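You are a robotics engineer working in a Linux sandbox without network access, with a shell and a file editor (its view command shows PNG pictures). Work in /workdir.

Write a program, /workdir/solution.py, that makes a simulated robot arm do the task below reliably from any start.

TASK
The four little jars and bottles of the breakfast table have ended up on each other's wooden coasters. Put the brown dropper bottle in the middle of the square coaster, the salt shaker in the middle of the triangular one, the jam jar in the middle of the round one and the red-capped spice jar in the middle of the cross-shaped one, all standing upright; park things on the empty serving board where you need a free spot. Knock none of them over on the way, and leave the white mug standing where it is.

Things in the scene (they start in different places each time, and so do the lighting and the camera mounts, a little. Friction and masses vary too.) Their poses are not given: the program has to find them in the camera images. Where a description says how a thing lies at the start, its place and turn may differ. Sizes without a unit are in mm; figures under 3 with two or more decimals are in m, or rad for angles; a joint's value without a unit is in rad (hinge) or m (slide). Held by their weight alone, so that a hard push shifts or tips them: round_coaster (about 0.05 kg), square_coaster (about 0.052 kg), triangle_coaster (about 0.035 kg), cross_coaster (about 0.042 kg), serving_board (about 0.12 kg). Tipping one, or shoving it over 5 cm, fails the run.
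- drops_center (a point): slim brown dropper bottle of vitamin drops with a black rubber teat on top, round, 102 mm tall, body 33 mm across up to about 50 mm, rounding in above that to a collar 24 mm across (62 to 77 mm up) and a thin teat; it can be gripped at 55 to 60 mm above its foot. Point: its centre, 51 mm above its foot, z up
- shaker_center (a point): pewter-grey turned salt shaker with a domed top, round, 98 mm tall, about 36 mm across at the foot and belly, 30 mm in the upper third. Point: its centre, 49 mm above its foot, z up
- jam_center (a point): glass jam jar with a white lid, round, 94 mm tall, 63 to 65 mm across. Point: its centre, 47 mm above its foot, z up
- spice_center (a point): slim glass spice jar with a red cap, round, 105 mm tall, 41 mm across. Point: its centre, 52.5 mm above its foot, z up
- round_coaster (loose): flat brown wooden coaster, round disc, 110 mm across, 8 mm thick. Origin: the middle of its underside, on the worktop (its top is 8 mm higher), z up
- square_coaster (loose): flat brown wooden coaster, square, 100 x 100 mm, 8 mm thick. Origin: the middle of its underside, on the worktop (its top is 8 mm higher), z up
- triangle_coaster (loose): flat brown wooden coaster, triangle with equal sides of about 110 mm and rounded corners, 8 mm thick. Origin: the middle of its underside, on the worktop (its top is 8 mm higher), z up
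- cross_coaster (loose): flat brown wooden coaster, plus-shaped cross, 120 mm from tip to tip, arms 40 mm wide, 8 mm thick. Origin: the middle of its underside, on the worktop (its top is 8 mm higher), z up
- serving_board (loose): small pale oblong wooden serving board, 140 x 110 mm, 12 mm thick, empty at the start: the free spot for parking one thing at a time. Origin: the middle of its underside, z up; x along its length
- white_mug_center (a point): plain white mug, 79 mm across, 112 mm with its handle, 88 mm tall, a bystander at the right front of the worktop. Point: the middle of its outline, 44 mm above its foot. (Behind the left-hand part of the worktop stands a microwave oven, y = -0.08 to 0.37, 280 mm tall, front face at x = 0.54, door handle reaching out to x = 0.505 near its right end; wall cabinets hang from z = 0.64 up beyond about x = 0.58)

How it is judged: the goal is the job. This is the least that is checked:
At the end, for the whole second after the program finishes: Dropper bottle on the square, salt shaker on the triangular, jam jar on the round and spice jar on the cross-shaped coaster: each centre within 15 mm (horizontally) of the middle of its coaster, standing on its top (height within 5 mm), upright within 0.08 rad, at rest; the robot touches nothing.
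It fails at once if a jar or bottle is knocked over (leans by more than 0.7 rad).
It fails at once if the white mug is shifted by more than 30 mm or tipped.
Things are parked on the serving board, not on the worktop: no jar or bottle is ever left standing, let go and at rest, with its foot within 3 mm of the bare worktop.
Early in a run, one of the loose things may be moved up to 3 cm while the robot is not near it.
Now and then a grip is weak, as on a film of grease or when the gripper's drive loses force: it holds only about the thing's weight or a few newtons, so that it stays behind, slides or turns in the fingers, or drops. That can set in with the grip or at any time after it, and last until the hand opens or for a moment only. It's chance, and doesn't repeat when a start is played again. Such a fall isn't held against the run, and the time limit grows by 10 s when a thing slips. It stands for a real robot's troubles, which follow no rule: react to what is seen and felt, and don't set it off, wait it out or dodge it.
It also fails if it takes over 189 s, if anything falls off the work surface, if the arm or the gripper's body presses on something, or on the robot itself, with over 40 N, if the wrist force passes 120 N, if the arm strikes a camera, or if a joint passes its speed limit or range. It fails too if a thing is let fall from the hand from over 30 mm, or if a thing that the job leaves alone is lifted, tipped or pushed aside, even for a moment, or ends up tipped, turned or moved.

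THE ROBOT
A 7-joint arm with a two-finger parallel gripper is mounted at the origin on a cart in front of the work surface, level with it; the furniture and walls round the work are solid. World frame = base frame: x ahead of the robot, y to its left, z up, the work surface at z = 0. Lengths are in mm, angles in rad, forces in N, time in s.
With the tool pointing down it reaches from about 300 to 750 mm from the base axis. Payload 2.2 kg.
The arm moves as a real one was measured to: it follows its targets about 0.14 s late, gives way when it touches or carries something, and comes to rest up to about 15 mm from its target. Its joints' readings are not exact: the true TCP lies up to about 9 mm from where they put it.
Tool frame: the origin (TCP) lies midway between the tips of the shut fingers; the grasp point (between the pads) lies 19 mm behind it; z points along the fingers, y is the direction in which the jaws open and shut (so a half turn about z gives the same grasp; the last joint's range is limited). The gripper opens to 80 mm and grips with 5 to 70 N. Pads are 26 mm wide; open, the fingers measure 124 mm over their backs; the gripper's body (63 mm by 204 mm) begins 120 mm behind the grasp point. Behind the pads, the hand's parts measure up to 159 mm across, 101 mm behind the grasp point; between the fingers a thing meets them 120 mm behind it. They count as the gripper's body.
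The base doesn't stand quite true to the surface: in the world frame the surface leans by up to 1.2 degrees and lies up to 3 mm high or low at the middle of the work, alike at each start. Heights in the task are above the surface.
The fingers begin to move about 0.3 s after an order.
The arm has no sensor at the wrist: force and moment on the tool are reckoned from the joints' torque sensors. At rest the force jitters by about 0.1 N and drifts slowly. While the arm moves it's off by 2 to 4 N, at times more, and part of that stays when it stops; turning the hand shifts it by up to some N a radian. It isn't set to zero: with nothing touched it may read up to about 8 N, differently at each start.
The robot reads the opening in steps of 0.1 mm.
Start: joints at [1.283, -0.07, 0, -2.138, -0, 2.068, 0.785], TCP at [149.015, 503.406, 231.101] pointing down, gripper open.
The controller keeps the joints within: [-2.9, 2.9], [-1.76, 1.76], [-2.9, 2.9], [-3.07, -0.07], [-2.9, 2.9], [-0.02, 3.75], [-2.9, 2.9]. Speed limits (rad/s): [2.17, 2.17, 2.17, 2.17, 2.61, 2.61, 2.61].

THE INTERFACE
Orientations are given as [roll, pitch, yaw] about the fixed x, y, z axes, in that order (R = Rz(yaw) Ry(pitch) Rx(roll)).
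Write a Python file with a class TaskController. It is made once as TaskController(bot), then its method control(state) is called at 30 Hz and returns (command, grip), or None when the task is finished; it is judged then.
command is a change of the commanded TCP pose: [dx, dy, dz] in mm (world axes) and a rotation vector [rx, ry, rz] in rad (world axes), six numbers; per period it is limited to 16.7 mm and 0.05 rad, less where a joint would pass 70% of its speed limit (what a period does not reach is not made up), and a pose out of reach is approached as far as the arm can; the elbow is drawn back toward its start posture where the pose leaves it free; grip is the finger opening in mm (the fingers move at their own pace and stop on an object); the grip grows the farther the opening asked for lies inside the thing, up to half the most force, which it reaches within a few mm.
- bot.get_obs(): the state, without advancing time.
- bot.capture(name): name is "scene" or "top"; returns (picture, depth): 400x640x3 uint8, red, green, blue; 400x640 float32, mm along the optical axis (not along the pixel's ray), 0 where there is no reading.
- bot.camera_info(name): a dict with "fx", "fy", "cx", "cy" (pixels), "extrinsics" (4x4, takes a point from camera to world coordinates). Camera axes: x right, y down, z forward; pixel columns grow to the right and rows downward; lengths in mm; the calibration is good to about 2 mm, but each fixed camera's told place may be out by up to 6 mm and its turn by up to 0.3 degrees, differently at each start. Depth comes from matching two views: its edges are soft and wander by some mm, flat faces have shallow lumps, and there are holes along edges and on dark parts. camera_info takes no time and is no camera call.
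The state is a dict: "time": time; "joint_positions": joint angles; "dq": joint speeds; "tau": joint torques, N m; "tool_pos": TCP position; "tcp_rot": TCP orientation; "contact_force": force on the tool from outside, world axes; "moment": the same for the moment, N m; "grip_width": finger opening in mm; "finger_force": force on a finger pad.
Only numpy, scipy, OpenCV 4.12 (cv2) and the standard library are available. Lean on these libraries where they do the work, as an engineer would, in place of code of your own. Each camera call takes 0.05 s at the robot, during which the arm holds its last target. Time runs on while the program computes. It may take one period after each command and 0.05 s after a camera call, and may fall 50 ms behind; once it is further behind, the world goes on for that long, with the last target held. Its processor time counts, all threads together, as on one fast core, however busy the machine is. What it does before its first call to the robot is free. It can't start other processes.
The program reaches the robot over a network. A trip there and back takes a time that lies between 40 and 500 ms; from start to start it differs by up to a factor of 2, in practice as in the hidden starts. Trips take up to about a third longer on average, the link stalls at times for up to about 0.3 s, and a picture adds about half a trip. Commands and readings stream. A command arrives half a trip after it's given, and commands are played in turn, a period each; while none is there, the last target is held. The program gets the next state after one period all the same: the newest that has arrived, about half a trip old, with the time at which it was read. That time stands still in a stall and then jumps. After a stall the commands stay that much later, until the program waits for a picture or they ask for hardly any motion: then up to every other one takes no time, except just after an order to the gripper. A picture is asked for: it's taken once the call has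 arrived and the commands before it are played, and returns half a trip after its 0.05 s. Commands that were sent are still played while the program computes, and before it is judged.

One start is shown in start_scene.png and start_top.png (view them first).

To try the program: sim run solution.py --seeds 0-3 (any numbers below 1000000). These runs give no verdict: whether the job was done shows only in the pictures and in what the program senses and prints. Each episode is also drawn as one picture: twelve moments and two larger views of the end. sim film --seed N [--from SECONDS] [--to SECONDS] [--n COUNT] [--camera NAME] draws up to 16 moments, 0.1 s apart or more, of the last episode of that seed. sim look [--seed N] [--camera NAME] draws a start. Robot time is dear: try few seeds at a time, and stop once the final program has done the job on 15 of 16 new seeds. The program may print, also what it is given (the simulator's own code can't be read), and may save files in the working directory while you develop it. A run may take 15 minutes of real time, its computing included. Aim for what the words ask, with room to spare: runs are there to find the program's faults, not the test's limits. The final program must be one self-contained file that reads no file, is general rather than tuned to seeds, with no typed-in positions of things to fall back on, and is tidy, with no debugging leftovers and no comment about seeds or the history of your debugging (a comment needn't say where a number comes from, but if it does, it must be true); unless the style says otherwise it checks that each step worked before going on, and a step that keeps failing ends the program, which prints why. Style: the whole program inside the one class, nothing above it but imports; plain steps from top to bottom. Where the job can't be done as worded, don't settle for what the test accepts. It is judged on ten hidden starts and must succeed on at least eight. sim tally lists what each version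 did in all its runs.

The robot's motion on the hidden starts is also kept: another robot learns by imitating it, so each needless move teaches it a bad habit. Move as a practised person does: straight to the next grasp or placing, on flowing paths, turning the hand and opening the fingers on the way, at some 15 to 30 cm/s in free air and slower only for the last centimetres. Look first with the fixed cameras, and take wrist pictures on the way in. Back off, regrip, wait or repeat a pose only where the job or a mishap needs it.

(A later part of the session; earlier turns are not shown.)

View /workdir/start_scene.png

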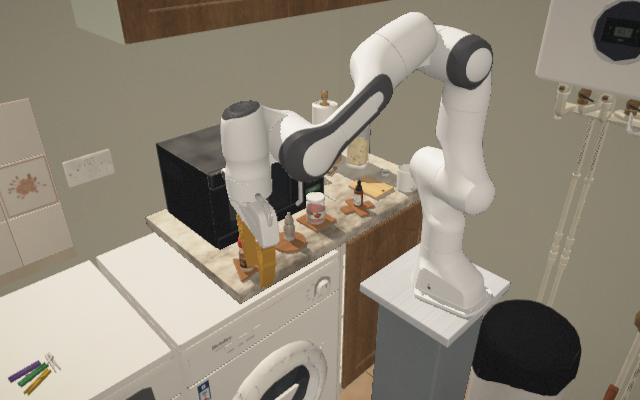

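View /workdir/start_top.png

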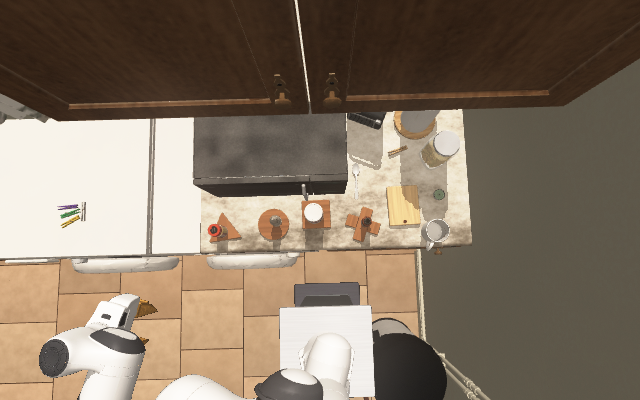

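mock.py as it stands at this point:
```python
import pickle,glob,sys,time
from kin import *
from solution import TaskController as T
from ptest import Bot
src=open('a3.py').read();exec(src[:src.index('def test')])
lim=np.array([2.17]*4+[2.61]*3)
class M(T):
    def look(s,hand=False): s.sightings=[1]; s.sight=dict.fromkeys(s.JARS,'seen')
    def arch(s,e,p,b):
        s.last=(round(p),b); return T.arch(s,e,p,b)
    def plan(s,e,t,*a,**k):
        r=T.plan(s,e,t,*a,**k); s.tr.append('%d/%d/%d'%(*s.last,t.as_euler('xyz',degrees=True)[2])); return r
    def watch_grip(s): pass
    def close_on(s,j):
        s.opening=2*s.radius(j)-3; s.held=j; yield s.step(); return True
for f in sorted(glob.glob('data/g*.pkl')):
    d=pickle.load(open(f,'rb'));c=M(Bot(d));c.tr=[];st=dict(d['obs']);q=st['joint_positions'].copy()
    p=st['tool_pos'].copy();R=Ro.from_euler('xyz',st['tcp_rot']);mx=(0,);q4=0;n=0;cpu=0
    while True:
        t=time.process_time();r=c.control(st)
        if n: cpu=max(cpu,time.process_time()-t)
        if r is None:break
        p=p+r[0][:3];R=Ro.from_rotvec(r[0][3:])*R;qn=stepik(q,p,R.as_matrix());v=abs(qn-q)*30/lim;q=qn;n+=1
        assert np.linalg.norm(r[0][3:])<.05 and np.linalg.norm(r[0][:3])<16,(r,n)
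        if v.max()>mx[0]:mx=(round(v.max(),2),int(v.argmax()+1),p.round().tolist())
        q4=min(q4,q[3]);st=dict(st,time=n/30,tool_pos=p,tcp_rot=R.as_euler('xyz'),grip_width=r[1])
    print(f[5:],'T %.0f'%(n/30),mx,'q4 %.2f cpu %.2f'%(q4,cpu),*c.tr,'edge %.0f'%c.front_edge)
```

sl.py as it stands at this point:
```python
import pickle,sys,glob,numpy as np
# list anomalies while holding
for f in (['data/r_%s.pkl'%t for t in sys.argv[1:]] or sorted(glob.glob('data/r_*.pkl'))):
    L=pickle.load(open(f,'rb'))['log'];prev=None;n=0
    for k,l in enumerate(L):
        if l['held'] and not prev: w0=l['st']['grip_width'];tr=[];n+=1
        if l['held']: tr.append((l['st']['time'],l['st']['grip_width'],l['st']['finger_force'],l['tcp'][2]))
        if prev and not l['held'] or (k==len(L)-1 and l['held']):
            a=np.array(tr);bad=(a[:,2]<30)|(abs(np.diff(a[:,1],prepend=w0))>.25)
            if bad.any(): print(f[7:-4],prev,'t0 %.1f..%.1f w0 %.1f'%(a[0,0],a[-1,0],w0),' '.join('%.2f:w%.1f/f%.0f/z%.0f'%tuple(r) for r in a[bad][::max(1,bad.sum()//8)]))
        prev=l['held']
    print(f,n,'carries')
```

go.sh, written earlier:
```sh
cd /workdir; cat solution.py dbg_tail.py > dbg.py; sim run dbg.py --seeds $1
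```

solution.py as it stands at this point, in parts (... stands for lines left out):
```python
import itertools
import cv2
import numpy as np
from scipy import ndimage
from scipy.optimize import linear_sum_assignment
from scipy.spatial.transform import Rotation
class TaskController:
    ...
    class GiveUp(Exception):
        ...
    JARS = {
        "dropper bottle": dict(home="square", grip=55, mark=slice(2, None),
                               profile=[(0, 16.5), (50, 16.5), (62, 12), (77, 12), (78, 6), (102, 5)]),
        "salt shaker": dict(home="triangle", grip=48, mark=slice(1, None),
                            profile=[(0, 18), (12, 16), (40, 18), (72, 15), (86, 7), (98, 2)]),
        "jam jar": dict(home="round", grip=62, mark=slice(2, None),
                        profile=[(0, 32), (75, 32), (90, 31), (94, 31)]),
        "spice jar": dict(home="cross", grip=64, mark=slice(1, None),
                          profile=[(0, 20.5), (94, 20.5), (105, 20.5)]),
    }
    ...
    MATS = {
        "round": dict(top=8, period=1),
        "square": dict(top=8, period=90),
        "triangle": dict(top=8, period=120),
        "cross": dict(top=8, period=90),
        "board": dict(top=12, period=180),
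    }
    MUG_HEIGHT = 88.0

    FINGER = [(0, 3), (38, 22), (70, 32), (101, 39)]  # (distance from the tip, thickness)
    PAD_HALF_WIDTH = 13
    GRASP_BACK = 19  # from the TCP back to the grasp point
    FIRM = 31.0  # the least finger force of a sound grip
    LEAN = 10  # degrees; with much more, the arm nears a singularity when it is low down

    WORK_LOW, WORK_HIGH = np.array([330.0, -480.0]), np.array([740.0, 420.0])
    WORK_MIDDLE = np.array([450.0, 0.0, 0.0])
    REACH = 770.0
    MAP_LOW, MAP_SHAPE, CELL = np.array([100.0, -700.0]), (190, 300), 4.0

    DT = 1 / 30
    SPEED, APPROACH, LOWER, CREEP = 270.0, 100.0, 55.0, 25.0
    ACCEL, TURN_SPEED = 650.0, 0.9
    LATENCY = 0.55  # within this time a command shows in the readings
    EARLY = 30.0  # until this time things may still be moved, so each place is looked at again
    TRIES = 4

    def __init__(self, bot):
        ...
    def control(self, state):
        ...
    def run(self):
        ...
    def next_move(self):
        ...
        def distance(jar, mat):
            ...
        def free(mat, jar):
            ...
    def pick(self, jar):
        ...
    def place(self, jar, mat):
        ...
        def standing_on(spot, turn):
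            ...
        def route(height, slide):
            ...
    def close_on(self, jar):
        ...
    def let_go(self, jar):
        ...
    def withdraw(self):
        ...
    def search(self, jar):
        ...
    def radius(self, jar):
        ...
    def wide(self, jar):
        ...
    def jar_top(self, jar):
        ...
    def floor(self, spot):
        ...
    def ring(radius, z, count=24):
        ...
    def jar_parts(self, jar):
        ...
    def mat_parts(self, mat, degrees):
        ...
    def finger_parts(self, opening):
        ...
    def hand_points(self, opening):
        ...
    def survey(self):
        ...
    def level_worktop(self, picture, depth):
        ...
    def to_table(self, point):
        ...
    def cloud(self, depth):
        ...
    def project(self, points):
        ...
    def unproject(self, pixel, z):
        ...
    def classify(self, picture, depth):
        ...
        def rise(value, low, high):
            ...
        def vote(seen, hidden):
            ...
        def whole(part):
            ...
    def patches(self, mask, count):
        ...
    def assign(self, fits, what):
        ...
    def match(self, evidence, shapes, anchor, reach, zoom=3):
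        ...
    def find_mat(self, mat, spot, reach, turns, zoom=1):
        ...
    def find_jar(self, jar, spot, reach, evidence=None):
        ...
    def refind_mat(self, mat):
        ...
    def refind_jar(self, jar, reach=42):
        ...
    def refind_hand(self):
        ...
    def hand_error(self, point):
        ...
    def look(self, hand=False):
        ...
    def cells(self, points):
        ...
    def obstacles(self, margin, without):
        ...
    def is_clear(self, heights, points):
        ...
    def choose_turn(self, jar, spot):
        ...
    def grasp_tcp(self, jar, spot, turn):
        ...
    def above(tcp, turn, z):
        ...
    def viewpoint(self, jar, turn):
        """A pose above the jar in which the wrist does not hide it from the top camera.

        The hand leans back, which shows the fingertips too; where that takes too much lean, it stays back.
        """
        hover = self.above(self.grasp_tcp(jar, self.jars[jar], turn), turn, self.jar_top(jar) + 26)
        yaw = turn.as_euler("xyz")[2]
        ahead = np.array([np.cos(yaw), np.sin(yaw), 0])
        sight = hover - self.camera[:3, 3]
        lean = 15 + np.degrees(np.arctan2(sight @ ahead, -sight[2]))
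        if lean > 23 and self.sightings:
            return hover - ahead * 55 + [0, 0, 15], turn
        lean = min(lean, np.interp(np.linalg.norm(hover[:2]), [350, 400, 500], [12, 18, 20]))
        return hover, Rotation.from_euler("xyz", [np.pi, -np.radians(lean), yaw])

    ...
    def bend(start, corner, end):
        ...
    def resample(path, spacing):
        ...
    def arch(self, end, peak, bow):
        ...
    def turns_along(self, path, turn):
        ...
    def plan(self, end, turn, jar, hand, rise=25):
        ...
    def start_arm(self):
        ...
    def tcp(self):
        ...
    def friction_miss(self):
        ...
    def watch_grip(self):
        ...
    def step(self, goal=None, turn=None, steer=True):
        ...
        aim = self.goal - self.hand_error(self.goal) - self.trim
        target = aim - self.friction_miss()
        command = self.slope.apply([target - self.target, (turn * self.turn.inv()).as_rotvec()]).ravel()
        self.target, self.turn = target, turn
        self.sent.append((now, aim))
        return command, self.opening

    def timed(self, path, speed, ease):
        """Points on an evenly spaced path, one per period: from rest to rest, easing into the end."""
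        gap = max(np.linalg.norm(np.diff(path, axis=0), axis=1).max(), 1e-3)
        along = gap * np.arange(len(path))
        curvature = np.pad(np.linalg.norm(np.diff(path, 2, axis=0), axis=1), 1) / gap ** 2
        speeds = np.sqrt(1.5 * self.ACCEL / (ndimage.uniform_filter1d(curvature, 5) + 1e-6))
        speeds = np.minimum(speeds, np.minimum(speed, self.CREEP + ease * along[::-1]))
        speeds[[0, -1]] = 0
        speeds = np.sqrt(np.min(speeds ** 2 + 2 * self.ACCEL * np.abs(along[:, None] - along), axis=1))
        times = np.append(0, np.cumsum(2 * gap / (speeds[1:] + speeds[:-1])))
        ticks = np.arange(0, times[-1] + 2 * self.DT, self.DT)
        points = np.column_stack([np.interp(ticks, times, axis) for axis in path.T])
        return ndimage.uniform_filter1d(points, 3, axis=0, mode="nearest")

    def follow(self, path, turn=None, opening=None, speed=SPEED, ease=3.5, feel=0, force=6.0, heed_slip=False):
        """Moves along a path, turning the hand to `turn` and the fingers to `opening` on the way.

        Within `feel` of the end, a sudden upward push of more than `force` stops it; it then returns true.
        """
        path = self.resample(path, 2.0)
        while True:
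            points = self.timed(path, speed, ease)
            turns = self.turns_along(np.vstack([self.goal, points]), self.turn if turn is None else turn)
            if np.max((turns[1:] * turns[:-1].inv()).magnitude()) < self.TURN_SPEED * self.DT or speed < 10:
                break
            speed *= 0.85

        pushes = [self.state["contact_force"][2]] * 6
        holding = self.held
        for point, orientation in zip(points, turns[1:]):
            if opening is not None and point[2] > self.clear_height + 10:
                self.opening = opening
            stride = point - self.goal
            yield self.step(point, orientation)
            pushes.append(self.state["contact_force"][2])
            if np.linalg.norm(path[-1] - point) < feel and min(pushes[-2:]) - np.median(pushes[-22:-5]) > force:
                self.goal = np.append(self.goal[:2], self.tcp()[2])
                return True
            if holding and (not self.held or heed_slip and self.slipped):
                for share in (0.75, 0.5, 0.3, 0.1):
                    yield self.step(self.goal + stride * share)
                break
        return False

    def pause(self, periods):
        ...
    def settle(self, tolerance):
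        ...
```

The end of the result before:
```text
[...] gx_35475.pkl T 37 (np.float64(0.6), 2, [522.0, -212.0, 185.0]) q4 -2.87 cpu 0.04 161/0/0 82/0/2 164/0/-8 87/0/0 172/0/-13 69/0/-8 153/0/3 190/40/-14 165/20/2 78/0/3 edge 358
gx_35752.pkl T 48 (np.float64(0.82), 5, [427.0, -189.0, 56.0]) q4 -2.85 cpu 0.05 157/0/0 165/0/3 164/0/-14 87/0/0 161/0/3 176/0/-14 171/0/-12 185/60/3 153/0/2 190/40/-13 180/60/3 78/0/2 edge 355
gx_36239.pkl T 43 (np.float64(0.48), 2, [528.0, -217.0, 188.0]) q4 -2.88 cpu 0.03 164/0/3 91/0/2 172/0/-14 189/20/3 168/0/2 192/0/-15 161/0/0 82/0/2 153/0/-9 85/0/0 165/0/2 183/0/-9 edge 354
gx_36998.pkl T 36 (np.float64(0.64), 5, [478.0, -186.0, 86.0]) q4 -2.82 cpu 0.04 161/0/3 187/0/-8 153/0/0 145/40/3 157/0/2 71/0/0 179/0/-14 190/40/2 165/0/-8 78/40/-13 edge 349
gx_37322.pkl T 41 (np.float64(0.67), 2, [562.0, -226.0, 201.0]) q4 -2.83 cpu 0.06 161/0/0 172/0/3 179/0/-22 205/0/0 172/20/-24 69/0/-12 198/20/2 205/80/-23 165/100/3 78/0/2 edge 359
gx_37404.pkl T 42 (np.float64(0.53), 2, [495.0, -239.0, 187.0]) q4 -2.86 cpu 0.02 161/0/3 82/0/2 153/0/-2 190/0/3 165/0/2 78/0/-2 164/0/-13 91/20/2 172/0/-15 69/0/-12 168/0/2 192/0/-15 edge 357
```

```bash
cd /workdir; python3 - <<'E'
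s=open('solution.py').read()
def rep(a,b):
    global s
    assert a in s,a
    s=s.replace(a,b)
rep("        speeds[[0, -1]] = 0\n","        speeds = np.minimum(speeds, np.interp(path[:, 2], [70, 150], [self.SKIM, self.SPEED]))\n        speeds[[0, -1]] = 0\n")
rep("SPEED, APPROACH, LOWER, CREEP = 270.0, 100.0,","SPEED, SKIM, APPROACH, LOWER, CREEP = 260.0, 180.0, 100.0,")
rep("LEAN = 10","LEAN = 8")
open('solution.py','w').write(s)
E
OMP_NUM_THREADS=1 python3 mock.py | grep -v "All four" | cut -c1-85; bash go.sh 4-7; python3 sl.py
```

```text
g0_37460.pkl T 44 (np.float64(0.71), 5, [414.0, -214.0, 57.0]) q4 -2.90 cpu 0.03 161/
g1_35942.pkl T 38 (np.float64(0.53), 5, [443.0, -139.0, 62.0]) q4 -2.81 cpu 0.02 161/
g2_37277.pkl T 38 (np.float64(0.55), 2, [518.0, -212.0, 171.0]) q4 -2.84 cpu 0.05 161
g3_37305.pkl T 49 (np.float64(0.65), 2, [551.0, -196.0, 185.0]) q4 -2.87 cpu 0.10 161
g4_37491.pkl T 48 (np.float64(0.6), 2, [512.0, -197.0, 175.0]) q4 -2.85 cpu 0.04 157/
g5_34973.pkl T 45 (np.float64(0.56), 2, [546.0, -267.0, 190.0]) q4 -2.83 cpu 0.08 164
gx_34419.pkl T 38 (np.float64(0.51), 5, [462.0, -118.0, 60.0]) q4 -2.81 cpu 0.05 157/
gx_34721.pkl T 44 (np.float64(0.67), 2, [554.0, -150.0, 223.0]) q4 -2.83 cpu 0.13 157
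gx_34729.pkl T 39 (np.float64(0.51), 5, [452.0, -114.0, 61.0]) q4 -2.83 cpu 0.03 157/
gx_34849.pkl T 43 (np.float64(0.64), 5, [414.0, -209.0, 57.0]) q4 -2.83 cpu 0.02 164/
gx_34910.pkl T 38 (np.float64(1.29), 5, [513.0, -170.0, 114.0]) q4 -2.86 cpu 0.04 164
gx_35027.pkl T 46 (np.float64(0.54), 2, [523.0, -171.0, 187.0]) q4 -2.82 cpu 0.05 161
gx_35285.pkl T 43 (np.float64(0.52), 2, [528.0, -220.0, 179.0]) q4 -2.86 cpu 0.03 157
gx_35436.pkl T 48 (np.float64(0.61), 2, [467.0, -296.0, 161.0]) q4 -2.83 cpu 0.03 161
gx_35475.pkl T 38 (np.float64(0.6), 2, [522.0, -212.0, 184.0]) q4 -2.87 cpu 0.04 161/
gx_35752.pkl T 49 (np.float64(0.69), 5, [426.0, -188.0, 55.0]) q4 -2.85 cpu 0.05 157/
gx_36239.pkl T 44 (np.float64(0.48), 2, [528.0, -217.0, 188.0]) q4 -2.87 cpu 0.04 164
gx_36998.pkl T 37 (np.float64(0.51), 2, [520.0, -213.0, 186.0]) q4 -2.81 cpu 0.04 161
gx_37322.pkl T 42 (np.float64(0.61), 2, [560.0, -224.0, 259.0]) q4 -2.82 cpu 0.08 161
gx_37404.pkl T 43 (np.float64(0.52), 2, [491.0, -238.0, 188.0]) q4 -2.84 cpu 0.03 161
seed 4: ran (4.94 s, 0.15 s of it while the program computed)
  peaks (forces smoothed over 0.04 s; joint_speed as a share of its limit): {'wrist_N': 0.96, 'joint_speed': 0.32}
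  printed:
    tag 37491
    0.0 MOVE salt shaker [454. 347.] board [ 538. -241.    0.]
    Traceback (most recent call last):
      File "/workdir/dbg.py", line 802, in control
        try: r=Base.control(s,st)
               ~~~~~~~~~~~~^^^^^^
      File "/workdir/dbg.py", line 70, in control
        return next(self.steps, None)
      File "/workdir/dbg.py", line 87, in run
        if (yield from self.pick(jar)):
            ^^^^^^^^^^^^^^^^^^^^^^^^^
      File "/workdir/dbg.py", line 131, in pick
        self.look(hand=True)
        ~~~~~~~~~^^^^^^^^^^^
      File "/workdir/dbg.py", line 817, in look
        s.say('  look he',s.sightings[-1][1].round(1) if h0!=len(s.sightings) else None,ch,{k:v for k,v in s.sight.items() if v!='seen'} or '')
                          ^^^^^^^^^^^^^^^^^^^^^^^^
    AttributeError: 'complex' object has no attribute 'round'
    
    3.6 END {'dropper bottle': [27.2, 315.7], 'salt shaker': [21.8, 306.4], 'jam jar': [-41.7, -303.9], 'spice jar': [-11.7, -312.9]}
seed 5: ran (5.08 s, 0.16 s of it while the program computed)
  peaks (forces smoothed over 0.04 s; joint_speed as a share of its limit): {'wrist_N': 1.07, 'joint_speed': 0.25}
  printed:
    tag 34973
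    0.0 MOVE spice jar [429. 190.] board [465. -43.   0.]
    Traceback (most recent call last):
      File "/workdir/dbg.py", line 802, in control
        try: r=Base.control(s,st)
               ~~~~~~~~~~~~^^^^^^
      File "/workdir/dbg.py", line 70, in control
        return next(self.steps, None)
      File "/workdir/dbg.py", line 87, in run
        if (yield from self.pick(jar)):
            ^^^^^^^^^^^^^^^^^^^^^^^^^
      File "/workdir/dbg.py", line 131, in pick
        self.look(hand=True)
        ~~~~~~~~~^^^^^^^^^^^
      File "/workdir/dbg.py", line 817, in look
        s.say('  look he',s.sightings[-1][1].round(1) if h0!=len(s.sightings) else None,ch,{k:v for k,v in s.sight.items() if v!='seen'} or '')
                          ^^^^^^^^^^^^^^^^^^^^^^^^
    AttributeError: 'complex' object has no attribute 'round'
    
    3.7 END {'dropper bottle': [14.5, -382.1], 'salt shaker': [170.3, -660.4], 'jam jar': [-163.3, 665.6], 'spice jar': [-25.2, 384.0]}
seed 6: ran (5.53 s, 0.16 s of it while the program computed)
  peaks (forces smoothed over 0.04 s; joint_speed as a share of its limit): {'wrist_N': 1.15, 'joint_speed': 0.24}
  printed:
    tag 35752
    0.0 MOVE salt shaker [462.  12.] board [477. 340. 168.]
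    Traceback (most recent call last):
      File "/workdir/dbg.py", line 802, in control
        try: r=Base.control(s,st)
               ~~~~~~~~~~~~^^^^^^
      File "/workdir/dbg.py", line 70, in control
        return next(self.steps, None)
      File "/workdir/dbg.py", line 87, in run
        if (yield from self.pick(jar)):
            ^^^^^^^^^^^^^^^^^^^^^^^^^
      File "/workdir/dbg.py", line 131, in pick
        self.look(hand=True)
        ~~~~~~~~~^^^^^^^^^^^
      File "/workdir/dbg.py", line 817, in look
        s.say('  look he',s.sightings[-1][1].round(1) if h0!=len(s.sightings) else None,ch,{k:v for k,v in s.sight.items() if v!='seen'} or '')
                          ^^^^^^^^^^^^^^^^^^^^^^^^
    AttributeError: 'complex' object has no attribute 'round'
    
    4.2 END {'dropper bottle': [149.5, -414.2], 'salt shaker': [31.6, 203.5], 'jam jar': [-127.0, 416.5], 'spice jar': [-41.1, -203.6]}
seed 7: ran (5.13 s, 0.15 s of it while the program computed)
  peaks (forces smoothed over 0.04 s; joint_speed as a share of its limit): {'wrist_N': 0.82, 'joint_speed': 0.28}
  printed:
    tag 37404
    0.0 MOVE dropper bottle [442. 338.] board [432. 179.  12.]
    Traceback (most recent call last):
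      File "/workdir/dbg.py", line 802, in control
        try: r=Base.control(s,st)
               ~~~~~~~~~~~~^^^^^^
      File "/workdir/dbg.py", line 70, in control
        return next(self.steps, None)
      File "/workdir/dbg.py", line 87, in run
        if (yield from self.pick(jar)):
            ^^^^^^^^^^^^^^^^^^^^^^^^^
      File "/workdir/dbg.py", line 131, in pick
        self.look(hand=True)
        ~~~~~~~~~^^^^^^^^^^^
      File "/workdir/dbg.py", line 817, in look
        s.say('  look he',s.sightings[-1][1].round(1) if h0!=len(s.sightings) else None,ch,{k:v for k,v in s.sight.items() if v!='seen'} or '')
                          ^^^^^^^^^^^^^^^^^^^^^^^^
    AttributeError: 'complex' object has no attribute 'round'
    
    3.8 END {'dropper bottle': [-19.7, 373.0], 'salt shaker': [128.7, -89.9], 'jam jar': [18.9, -385.4], 'spice jar': [-121.3, 95.9]}
seed 4 drawn, picture: /workdir/pics/film_33_4.png
seed 5 drawn, picture: /workdir/pics/film_33_5.png
seed 6 drawn, picture: /workdir/pics/film_33_6.png
seed 7 drawn, picture: /workdir/pics/film_33_7.png
4 run
data/r_34973.pkl 0 carries
data/r_35752.pkl 0 carries
data/r_35942.pkl 5 carries
37277 spice t0 34.4..36.9 w0 38.3 34.42:w37.2/f28/z60 34.68:w37.9/f18/z60 34.95:w37.9/f18/z76 35.22:w37.9/f18/z109 35.48:w37.9/f18/z117 35.75:w37.9/f18/z101 36.28:w37.9/f18/z86 36.55:w37.9/f18/z85 36.82:w37.9/f18/z70
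data/r_37277.pkl 5 carries
37305 drops t0 25.7..29.7 w0 29.3 25.81:w29.5/f14/z49 25.84:w30.9/f4/z49 25.88:w31.4/f2/z49 25.91:w31.5/f2/z49 25.94:w31.5/f2/z49 25.98:w31.5/f2/z49 26.00:w31.5/f2/z49 26.04:w31.5/f2/z49 26.07:w31.5/f2/z50 26.11:w31.5/f2/z50 26.14:w28.2/f35/z50
data/r_37305.pkl 6 carries
data/r_37404.pkl 0 carries
37460 shaker t0 49.4..53.6 w0 30.5 50.68:w28.8/f21/z183 50.73:w27.0/f35/z183
data/r_37460.pkl 6 carries
data/r_37491.pkl 0 carries
```

```bash
cd /workdir; python3 - <<'E'
s=open('solution.py').read()
def rep(a,b):
    global s
    assert a in s,a
    s=s.replace(a,b)
def between(a,b,new):
    global s
    i=s.index(a);j=s.index(b) if b else len(s);s=s[:i]+new+s[j:]
rep('''    FINGER = [''','''    # The arm's links as (a, d, twist in quarter turns), and the TCP's distance from the last joint.
    LINKS = [(0, 333, 0), (0, 0, -1), (0, 316, 1), (82.5, 0, 1), (-82.5, 384, -1), (0, 0, 1), (88, 0, 1)]
    TOOL_LENGTH = 312.3
    JOINT_SPEEDS = 0.45 * np.array([2.17, 2.17, 2.17, 2.17, 2.61, 2.61, 2.61])

    FINGER = [''')
between('    def timed(','        pushes = [','''    def jacobian(self, joints):
        frame, frames = np.eye(4), []
        for (a, d, twist), angle in zip(self.LINKS, joints):
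            c, s, ct, st = np.cos(angle), np.sin(angle), 1 - abs(twist), twist
            frame = frame @ [[c, -s, 0, a], [s * ct, c * ct, -st, -st * d], [s * st, c * st, ct, ct * d], [0, 0, 0, 1]]
            frames.append(frame[:3])
        axes, origins = np.array(frames)[:, :, 2], np.array(frames)[:, :, 3]
        return np.hstack([np.cross(axes, origins[-1] + self.TOOL_LENGTH * axes[-1] - origins), axes]).T

    def joint_paces(self, path, turn):
        """The speeds along a path at which no joint runs so fast that the arm would drop commands."""
        coarse = self.resample(path, 12.0)
        turns = self.turns_along(coarse, turn)
        joints, paces = np.array(self.state["joint_positions"]), []
        for shift, swing in zip(np.diff(coarse, axis=0), (turns[1:] * turns[:-1].inv()).as_rotvec()):
            jacobian = self.jacobian(joints)
            change = jacobian.T @ np.linalg.solve(jacobian @ jacobian.T, np.append(shift, swing))
            joints += change
            time = max(np.max(np.abs(change) / self.JOINT_SPEEDS), np.linalg.norm(swing) / self.TURN_SPEED, 1e-6)
            paces.append(max(np.linalg.norm(shift) / time, 10))
        paces = ndimage.minimum_filter1d(paces, 3)
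        return np.interp(np.linspace(0, 1, len(path)), np.linspace(0, 1, len(paces)), paces)

    def timed(self, path, turn, speed, ease):
        """Points on a path, one per period: from rest to rest, slower when low, easing into the end."""
        path = self.resample(path, 2.0)
        gap = max(np.linalg.norm(np.diff(path, axis=0), axis=1).max(), 1e-3)
        along = gap * np.arange(len(path))
        curvature = np.pad(np.linalg.norm(np.diff(path, 2, axis=0), axis=1), 1) / gap ** 2
        speeds = np.min([np.sqrt(1.5 * self.ACCEL / (ndimage.uniform_filter1d(curvature, 5) + 1e-6)),
                         np.interp(path[:, 2], [70, 150], [self.SKIM, self.SPEED]).clip(max=speed),
                         self.joint_paces(path, turn),
                         self.CREEP + ease * along[::-1]], axis=0)
        speeds[[0, -1]] = 0
        speeds = np.sqrt(np.min(speeds ** 2 + 2 * self.ACCEL * np.abs(along[:, None] - along), axis=1))
        times = np.append(0, np.cumsum(2 * gap / (speeds[1:] + speeds[:-1])))
        ticks = np.arange(0, times[-1] + 2 * self.DT, self.DT)
        points = np.column_stack([np.interp(ticks, times, axis) for axis in path.T])
        return ndimage.uniform_filter1d(points, 3, axis=0, mode="nearest")

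    def follow(self, path, turn=None, opening=None, speed=SPEED, ease=3.5, feel=0, force=6.0, heed_slip=False):
        """Moves along a path, turning the hand to `turn` and the fingers to `opening` on the way.

        Within `feel` of the end, a sudden upward push of more than `force` stops it; it then returns true.
        It brakes and ends early if the jar is lost or, with `heed_slip`, as soon as the jar slips.
        """
        turn = self.turn if turn is None else turn
        points = self.timed(path, turn, speed, ease)
        turns = self.turns_along(np.vstack([self.goal, points]), turn)
''')
rep('''        if lean > 23 and self.sightings:''','''        if self.sightings and (lean > 23 or lean > 20 and hover[1] < 0):''')
open('solution.py','w').write(s)
t=open('dbg_tail.py').read().replace("s.sightings[-1][1].round(1)","np.round(s.sightings[-1][1],1)");open('dbg_tail.py','w').write(t)
E
OMP_NUM_THREADS=1 python3 mock.py | grep -v "All four" | cut -c1-85;  bash go.sh 4-7; python3 sl.py
```

```text
g0_37460.pkl T 51 (np.float64(0.71), 5, [414.0, -214.0, 57.0]) q4 -2.90 cpu 0.03 161/
g1_35942.pkl T 52 (np.float64(0.55), 5, [443.0, -139.0, 61.0]) q4 -2.81 cpu 0.04 161/
g2_37277.pkl T 44 (np.float64(0.55), 2, [518.0, -212.0, 171.0]) q4 -2.85 cpu 0.06 161
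g3_37305.pkl T 66 (np.float64(0.65), 2, [551.0, -196.0, 185.0]) q4 -2.88 cpu 0.13 161
g4_37491.pkl T 59 (np.float64(0.6), 2, [512.0, -197.0, 175.0]) q4 -2.85 cpu 0.06 157/
g5_34973.pkl T 68 (np.float64(0.56), 2, [545.0, -266.0, 188.0]) q4 -2.83 cpu 0.08 164
gx_34419.pkl T 51 (np.float64(0.5), 5, [462.0, -118.0, 59.0]) q4 -2.81 cpu 0.06 157/0
gx_34721.pkl T 47 (np.float64(0.67), 2, [554.0, -150.0, 223.0]) q4 -2.83 cpu 0.14 157
gx_34729.pkl T 54 (np.float64(0.51), 5, [452.0, -114.0, 59.0]) q4 -2.83 cpu 0.04 157/
gx_34849.pkl T 64 (np.float64(0.65), 5, [413.0, -209.0, 56.0]) q4 -2.83 cpu 0.04 164/
gx_34910.pkl T 48 (np.float64(0.47), 2, [459.0, -142.0, 186.0]) q4 -2.86 cpu 0.04 164
gx_35027.pkl T 58 (np.float64(0.54), 2, [523.0, -171.0, 187.0]) q4 -2.80 cpu 0.05 161
gx_35285.pkl T 58 (np.float64(0.55), 2, [527.0, -219.0, 179.0]) q4 -2.86 cpu 0.04 157
gx_35436.pkl T 70 (np.float64(0.58), 5, [423.0, -210.0, 59.0]) q4 -2.83 cpu 0.05 161/
gx_35475.pkl T 52 (np.float64(0.64), 2, [519.0, -209.0, 184.0]) q4 -2.87 cpu 0.06 161
gx_35752.pkl T 77 (np.float64(0.7), 5, [426.0, -189.0, 54.0]) q4 -2.85 cpu 0.07 157/0
gx_36239.pkl T 50 (np.float64(0.48), 2, [528.0, -217.0, 188.0]) q4 -2.87 cpu 0.05 164
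gx_36998.pkl T 44 (np.float64(0.51), 2, [520.0, -213.0, 186.0]) q4 -2.81 cpu 0.06 161
gx_37322.pkl T 65 (np.float64(0.61), 2, [560.0, -224.0, 259.0]) q4 -2.82 cpu 0.08 161
gx_37404.pkl T 59 (np.float64(0.53), 2, [494.0, -239.0, 187.0]) q4 -2.84 cpu 0.03 161
seed 4: ran (61.31 s, 0.28 s of it while the program computed)
  peaks (forces smoothed over 0.04 s; joint_speed as a share of its limit): {'wrist_N': 5.57, 'joint_speed': 0.45}
  printed:
    tag 37491
    0.0 MOVE salt shaker [454. 347.] board [ 538. -241.    0.]
    3.3   look he (-8.6+2.7j) {} {'salt shaker': 'hidden'}
    5.9   closed True 31.0 35.0 err [-1.7 -0.9 25.7]
    10.1   look he None {} {'jam jar': 'hidden'}
    11.4   opened err [3.1 1.1 1.2]
    11.4 MOVE spice jar [438.  39.] cross [449. 352.  10.]
    14.4   look he (-8.9+4.7j) {'salt shaker': [2.9, 8.0]} 
    16.6   closed True 38.3 35.0 err [-2.4  2.9  9.6]
    19.7   look he None {} 
    20.9   opened err [2.5 0.5 1.3]
    20.9 MOVE salt shaker [ 541. -233.] triangle [433.  42. 100.]
    24.8   look he None {'spice jar': [3.2, 0.0]} {'salt shaker': 'hidden', 'jam jar': 'hidden'}
    27.7   closed True 31.0 35.0 err [-2.2 -0.1  6.5]
    30.7   look he None {} 
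    32.0   opened err [1.6 0.  0.4]
    32.0 MOVE dropper bottle [447. 187.] board [ 538. -241.    0.]
    34.3   look he (-9.6+4.6j) {} 
    36.6   closed True 29.4 35.0 err [ 0.3 -0.9  7.9]
    41.0   opened err [1.5 1.4 1.6]
    41.0 MOVE jam jar [ 423. -122.] round [465. 182.   0.]
    43.5   look he (-8.8+6.2j) {'dropper bottle': [4.5, 3.1]} {'jam jar': 'hidden'}
    45.5   closed True 60.9 35.0 err [-4.3  4.6 15.4]
    49.3   opened err [3.8 1.1 1.2]
    49.3 MOVE dropper bottle [ 543. -238.] square [ 420. -128.   80.]
    52.5   look he None {'jam jar': [3.6, 0.3]} {'dropper bottle': 'hidden'}
    55.3   closed True 29.4 35.0 err [-2.4  0.1  6.7]
    58.0   opened err [ 1.4 -1.6  6.2]
    59.8   look he None {'dropper bottle': [1.7, 1.6]} 
    All four stand on their coasters.
    59.8 END {'dropper bottle': [1.7, 1.6], 'salt shaker': [0.5, -0.0], 'jam jar': [3.6, 0.3], 'spice jar': [3.2, 0.0]}
seed 5: ran (60.61 s, 0.28 s of it while the program computed)
  peaks (forces smoothed over 0.04 s; joint_speed as a share of its limit): {'wrist_N': 6.23, 'joint_speed': 0.35}
  printed:
    tag 34973
    0.0 MOVE spice jar [429. 190.] board [465. -43.   0.]
    3.4   look he (-4.2+1.6j) {} 
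    5.7   closed True 38.3 35.0 err [-3.  -0.7 13.8]
    8.1   look he None {'jam jar': [0.5, -2.2]} 
    9.4   opened err [2.9 0.  0.7]
    9.4 MOVE dropper bottle [ 445. -202.] square [429. 179.  -4.]
    11.7   look he None {'spice jar': [3.9, 3.2]} 
    14.5   closed True 29.2 35.0 err [-5.2  1.2 11.4]
    17.8   look he None {} 
    19.1   opened err [1.6 0.  0.5]
    19.1 MOVE spice jar [468. -39.] cross [ 454. -194.   20.]
    21.7   look he None {} 
    24.4   closed True 38.3 35.0 err [-4.6 -0.4  8.6]
    26.3   look he None {} 
    27.6   opened err [ 2.5 -0.4  0.7]
    27.6 MOVE salt shaker [ 578. -311.] board [465. -43.   0.]
    29.8   look he None {} {'salt shaker': 'hidden', 'spice jar': 'hidden'}
    32.6   closed True 31.0 35.0 err [-2.3  0.3  7.3]
    36.4   opened err [ 3.1 -0.3 -0. ]
    36.4 MOVE jam jar [403. 348.] round [ 566. -317.    0.]
    39.7   look he (-4.8-0.1j) {'salt shaker': [0.6, 2.8], 'spice jar': [4.1, 3.5]} 
    41.7   closed True 60.6 35.0 err [ 3.2 -0.7 10.1]
    46.9   opened err [3.7 1.7 2.3]
    46.9 MOVE salt shaker [466. -40.] triangle [407. 351.   0.]
    49.8   look he None {'jam jar': [4.1, 3.7], 'triangle': [-1.8, -1.8, 4.0]} {'salt shaker': 'hidden'}
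    52.7   closed True 31.0 35.0 err [-5.3  1.3 10.7]
    57.0   opened err [2.9 0.4 0.7]
    59.1   look he None {'salt shaker': [3.7, -0.3]} 
    All four stand on their coasters.
    59.1 END {'dropper bottle': [1.9, 0.2], 'salt shaker': [3.7, -0.3], 'jam jar': [4.6, 3.7], 'spice jar': [4.1, 4.1]}
seed 6: ran (70.63 s, 0.33 s of it while the program computed)
  peaks (forces smoothed over 0.04 s; joint_speed as a share of its limit): {'wrist_N': 7.06, 'joint_speed': 0.43}
  printed:
    tag 35752
    0.0 MOVE salt shaker [462.  12.] board [477. 340. 168.]
    3.8   look he (-6.3+1.8j) {} 
    6.2   closed True 28.3 35.0 err [ 0.4  0.3 11.8]
    9.3   look he None {} 
    10.6   opened err [ 2.6 -0.1  2.2]
    10.6 MOVE spice jar [ 428. -193.] cross [469.  10.  24.]
    14.4   look he None {'salt shaker': [-0.5, -4.0]} {'spice jar': 'hidden'}
    16.6   closed True 38.3 35.0 err [ 0.3  0.6 10. ]
    The grip on the spice jar is slipping.
    18.6   opened err [ 0.5 -0.1  0.7]
    18.6 MOVE spice jar [ 428. -193.] cross [469.  10.  24.]
    20.4   look he None {} {'spice jar': 'hidden'}
    22.6   closed True 37.3 35.0 err [-1.   0.2 11.5]
    24.8   look he None {} 
    26.1   opened err [ 2.7 -0.2  0.8]
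    26.1 MOVE salt shaker [477. 337.] triangle [ 429. -193.   30.]
    29.1   look he None {} {'salt shaker': 'hidden'}
    31.4   closed True 26.7 35.0 err [ 2.5 -0.1  8.1]
    36.2   opened err [ 3.2 -0.5 -0.3]
    36.2 MOVE dropper bottle [ 577. -221.] board [477. 340. 168.]
    38.5   look he None {} {'dropper bottle': 'hidden', 'salt shaker': 'hidden'}
    41.3   closed True 27.8 35.0 err [-2.8  0.1  7.1]
    The grip on the dropper bottle is slipping.
    49.0   opened err [4.7 1.9 1.7]
    49.0 MOVE jam jar [429. 191.] round [ 557. -226.    0.]
    51.5   look he (-8.7+2.3j) {'salt shaker': [7.9, 0.6]} {'jam jar': 'hidden'}
    53.5   closed True 59.9 35.0 err [-4.4 -3.1 15.5]
    57.8   opened err [3.4 1.3 0.6]
    57.8 MOVE dropper bottle [477. 339.] square [428. 193.  70.]
    62.0   look he None {'jam jar': [5.2, 4.1]} {'dropper bottle': 'hidden'}
    64.3   closed True 28.2 35.0 err [2.3 0.1 7.9]
    67.0   opened err [0.3 2.2 5.5]
    69.1   look he None {} 
    All four stand on their coasters.
    69.1 END {'dropper bottle': [1.1, -1.1], 'salt shaker': [8.6, 0.5], 'jam jar': [4.6, 4.1], 'spice jar': [0.7, -0.3]}
seed 7: ran (61.18 s, 0.28 s of it while the program computed)
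  peaks (forces smoothed over 0.04 s; joint_speed as a share of its limit): {'wrist_N': 5.01, 'joint_speed': 0.39}
  printed:
    tag 37404
    0.0 MOVE dropper bottle [442. 338.] board [432. 179.  12.]
    3.2   look he (-5.5+1.6j) {} {'dropper bottle': 'hidden'}
    5.5   closed True 29.4 35.0 err [ 0.9 -1.7  6.9]
    7.4   look he None {} 
    8.6   opened err [-1.5  0.5  7. ]
    8.6 MOVE jam jar [460. -38.] round [441. 347.   0.]
    11.1   look he (-1.7+3.9j) {} {'jam jar': 'hidden', 'spice jar': 'hidden'}
    13.3   closed True 61.1 35.0 err [-10.8  -2.1  28.1]
    16.9   look he None {} 
    18.1   opened err [2.1 0.  1.1]
    18.1 MOVE dropper bottle [431. 179.] square [460. -35.   4.]
    20.4   look he (-4.1+2j) {'jam jar': [2.1, 0.6]} 
    22.7   closed True 29.1 35.0 err [-3.5 -2.1 13.2]
    24.9   look he None {'board': [-2.3, -1.1, 0.0]} 
    26.2   opened err [2.  0.5 0.7]
    26.2 MOVE spice jar [ 411. -164.] board [430. 178.  12.]
    28.4   look he (-0.3+4.5j) {'dropper bottle': [2.7, 1.0]} 
    30.6   closed True 38.3 35.0 err [-3.3 -2.2  8.6]
    34.1   opened err [ 0.6 -1.   0.3]
    34.1 MOVE salt shaker [ 537. -252.] triangle [ 408. -162.    0.]
    37.3   look he None {'spice jar': [1.4, -1.8], 'board': [1.7, 1.7, -4.0]} 
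    40.1   closed True 30.7 35.0 err [-2.2  0.1  7.1]
    42.7   opened err [ 1.4 -0.5  4.5]
    42.7 MOVE spice jar [433. 177.] cross [ 532. -261.   20.]
    46.0   look he (-4.1+1.5j) {'salt shaker': [2.2, 0.5]} 
    48.1   closed True 38.3 35.0 err [0.4 1.2 7. ]
    The grip on the spice jar is slipping.
    49.8   opened err [0.5 0.4 0.5]
    49.8 MOVE spice jar [432. 175.] cross [ 532. -261.   20.]
    51.3   look he (-3.4+1.7j) {} 
    53.5   closed True 37.3 35.0 err [ 0.7 -3.1  8. ]
    57.7   opened err [1.8 1.3 1.2]
    59.7   look he None {'spice jar': [3.3, 2.6]} {'salt shaker': 'hidden'}
    All four stand on their coasters.
    59.7 END {'dropper bottle': [2.7, 1.0], 'salt shaker': [2.6, -0.2], 'jam jar': [2.7, 0.4], 'spice jar': [3.3, 2.6]}
seed 4 drawn, picture: /workdir/pics/film_37_4.png
seed 5 drawn, picture: /workdir/pics/film_37_5.png
seed 6 drawn, picture: /workdir/pics/film_37_6.png
seed 7 drawn, picture: /workdir/pics/film_37_7.png
4 run
data/r_34973.pkl 6 carries
35752 spice jar t0 16.6..17.9 w0 38.3 16.75:w37.6/f29/z53 16.88:w37.8/f24/z53 17.01:w37.8/f24/z53 17.05:w37.8/f24/z53 17.28:w37.8/f24/z53 17.42:w37.8/f24/z53 17.55:w37.8/f24/z53 17.68:w37.8/f24/z53 17.81:w37.8/f24/z53
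35752 dropper bottle t0 41.3..48.2 w0 27.8 42.57:w28.1/f30/z186 43.26:w28.9/f21/z200 43.97:w28.9/f21/z227 44.66:w28.9/f21/z227 45.37:w28.9/f21/z226 46.06:w28.9/f21/z102 46.77:w28.9/f21/z92 47.46:w28.9/f21/z75 48.16:w28.9/f21/z59
data/r_35752.pkl 7 carries
data/r_35942.pkl 5 carries
37277 spice t0 34.4..36.9 w0 38.3 34.42:w37.2/f28/z60 34.68:w37.9/f18/z60 34.95:w37.9/f18/z76 35.22:w37.9/f18/z109 35.48:w37.9/f18/z117 35.75:w37.9/f18/z101 36.28:w37.9/f18/z86 36.55:w37.9/f18/z85 36.82:w37.9/f18/z70
data/r_37277.pkl 5 carries
37305 drops t0 25.7..29.7 w0 29.3 25.81:w29.5/f14/z49 25.84:w30.9/f4/z49 25.88:w31.4/f2/z49 25.91:w31.5/f2/z49 25.94:w31.5/f2/z49 25.98:w31.5/f2/z49 26.00:w31.5/f2/z49 26.04:w31.5/f2/z49 26.07:w31.5/f2/z50 26.11:w31.5/f2/z50 26.14:w28.2/f35/z50
data/r_37305.pkl 6 carries
37404 spice jar t0 48.1..49.2 w0 38.3 48.21:w38.3/f15/z57 48.32:w38.8/f9/z57 48.42:w38.8/f9/z57 48.52:w38.8/f9/z57 48.62:w38.8/f9/z57 48.72:w38.8/f9/z57 48.82:w38.8/f9/z57 48.92:w38.8/f9/z57 49.01:w38.8/f9/z57 49.11:w38.8/f9/z57
data/r_37404.pkl 7 carries
37460 shaker t0 49.4..53.6 w0 30.5 50.68:w28.8/f21/z183 50.73:w27.0/f35/z183
data/r_37460.pkl 6 carries
data/r_37491.pkl 6 carries
```

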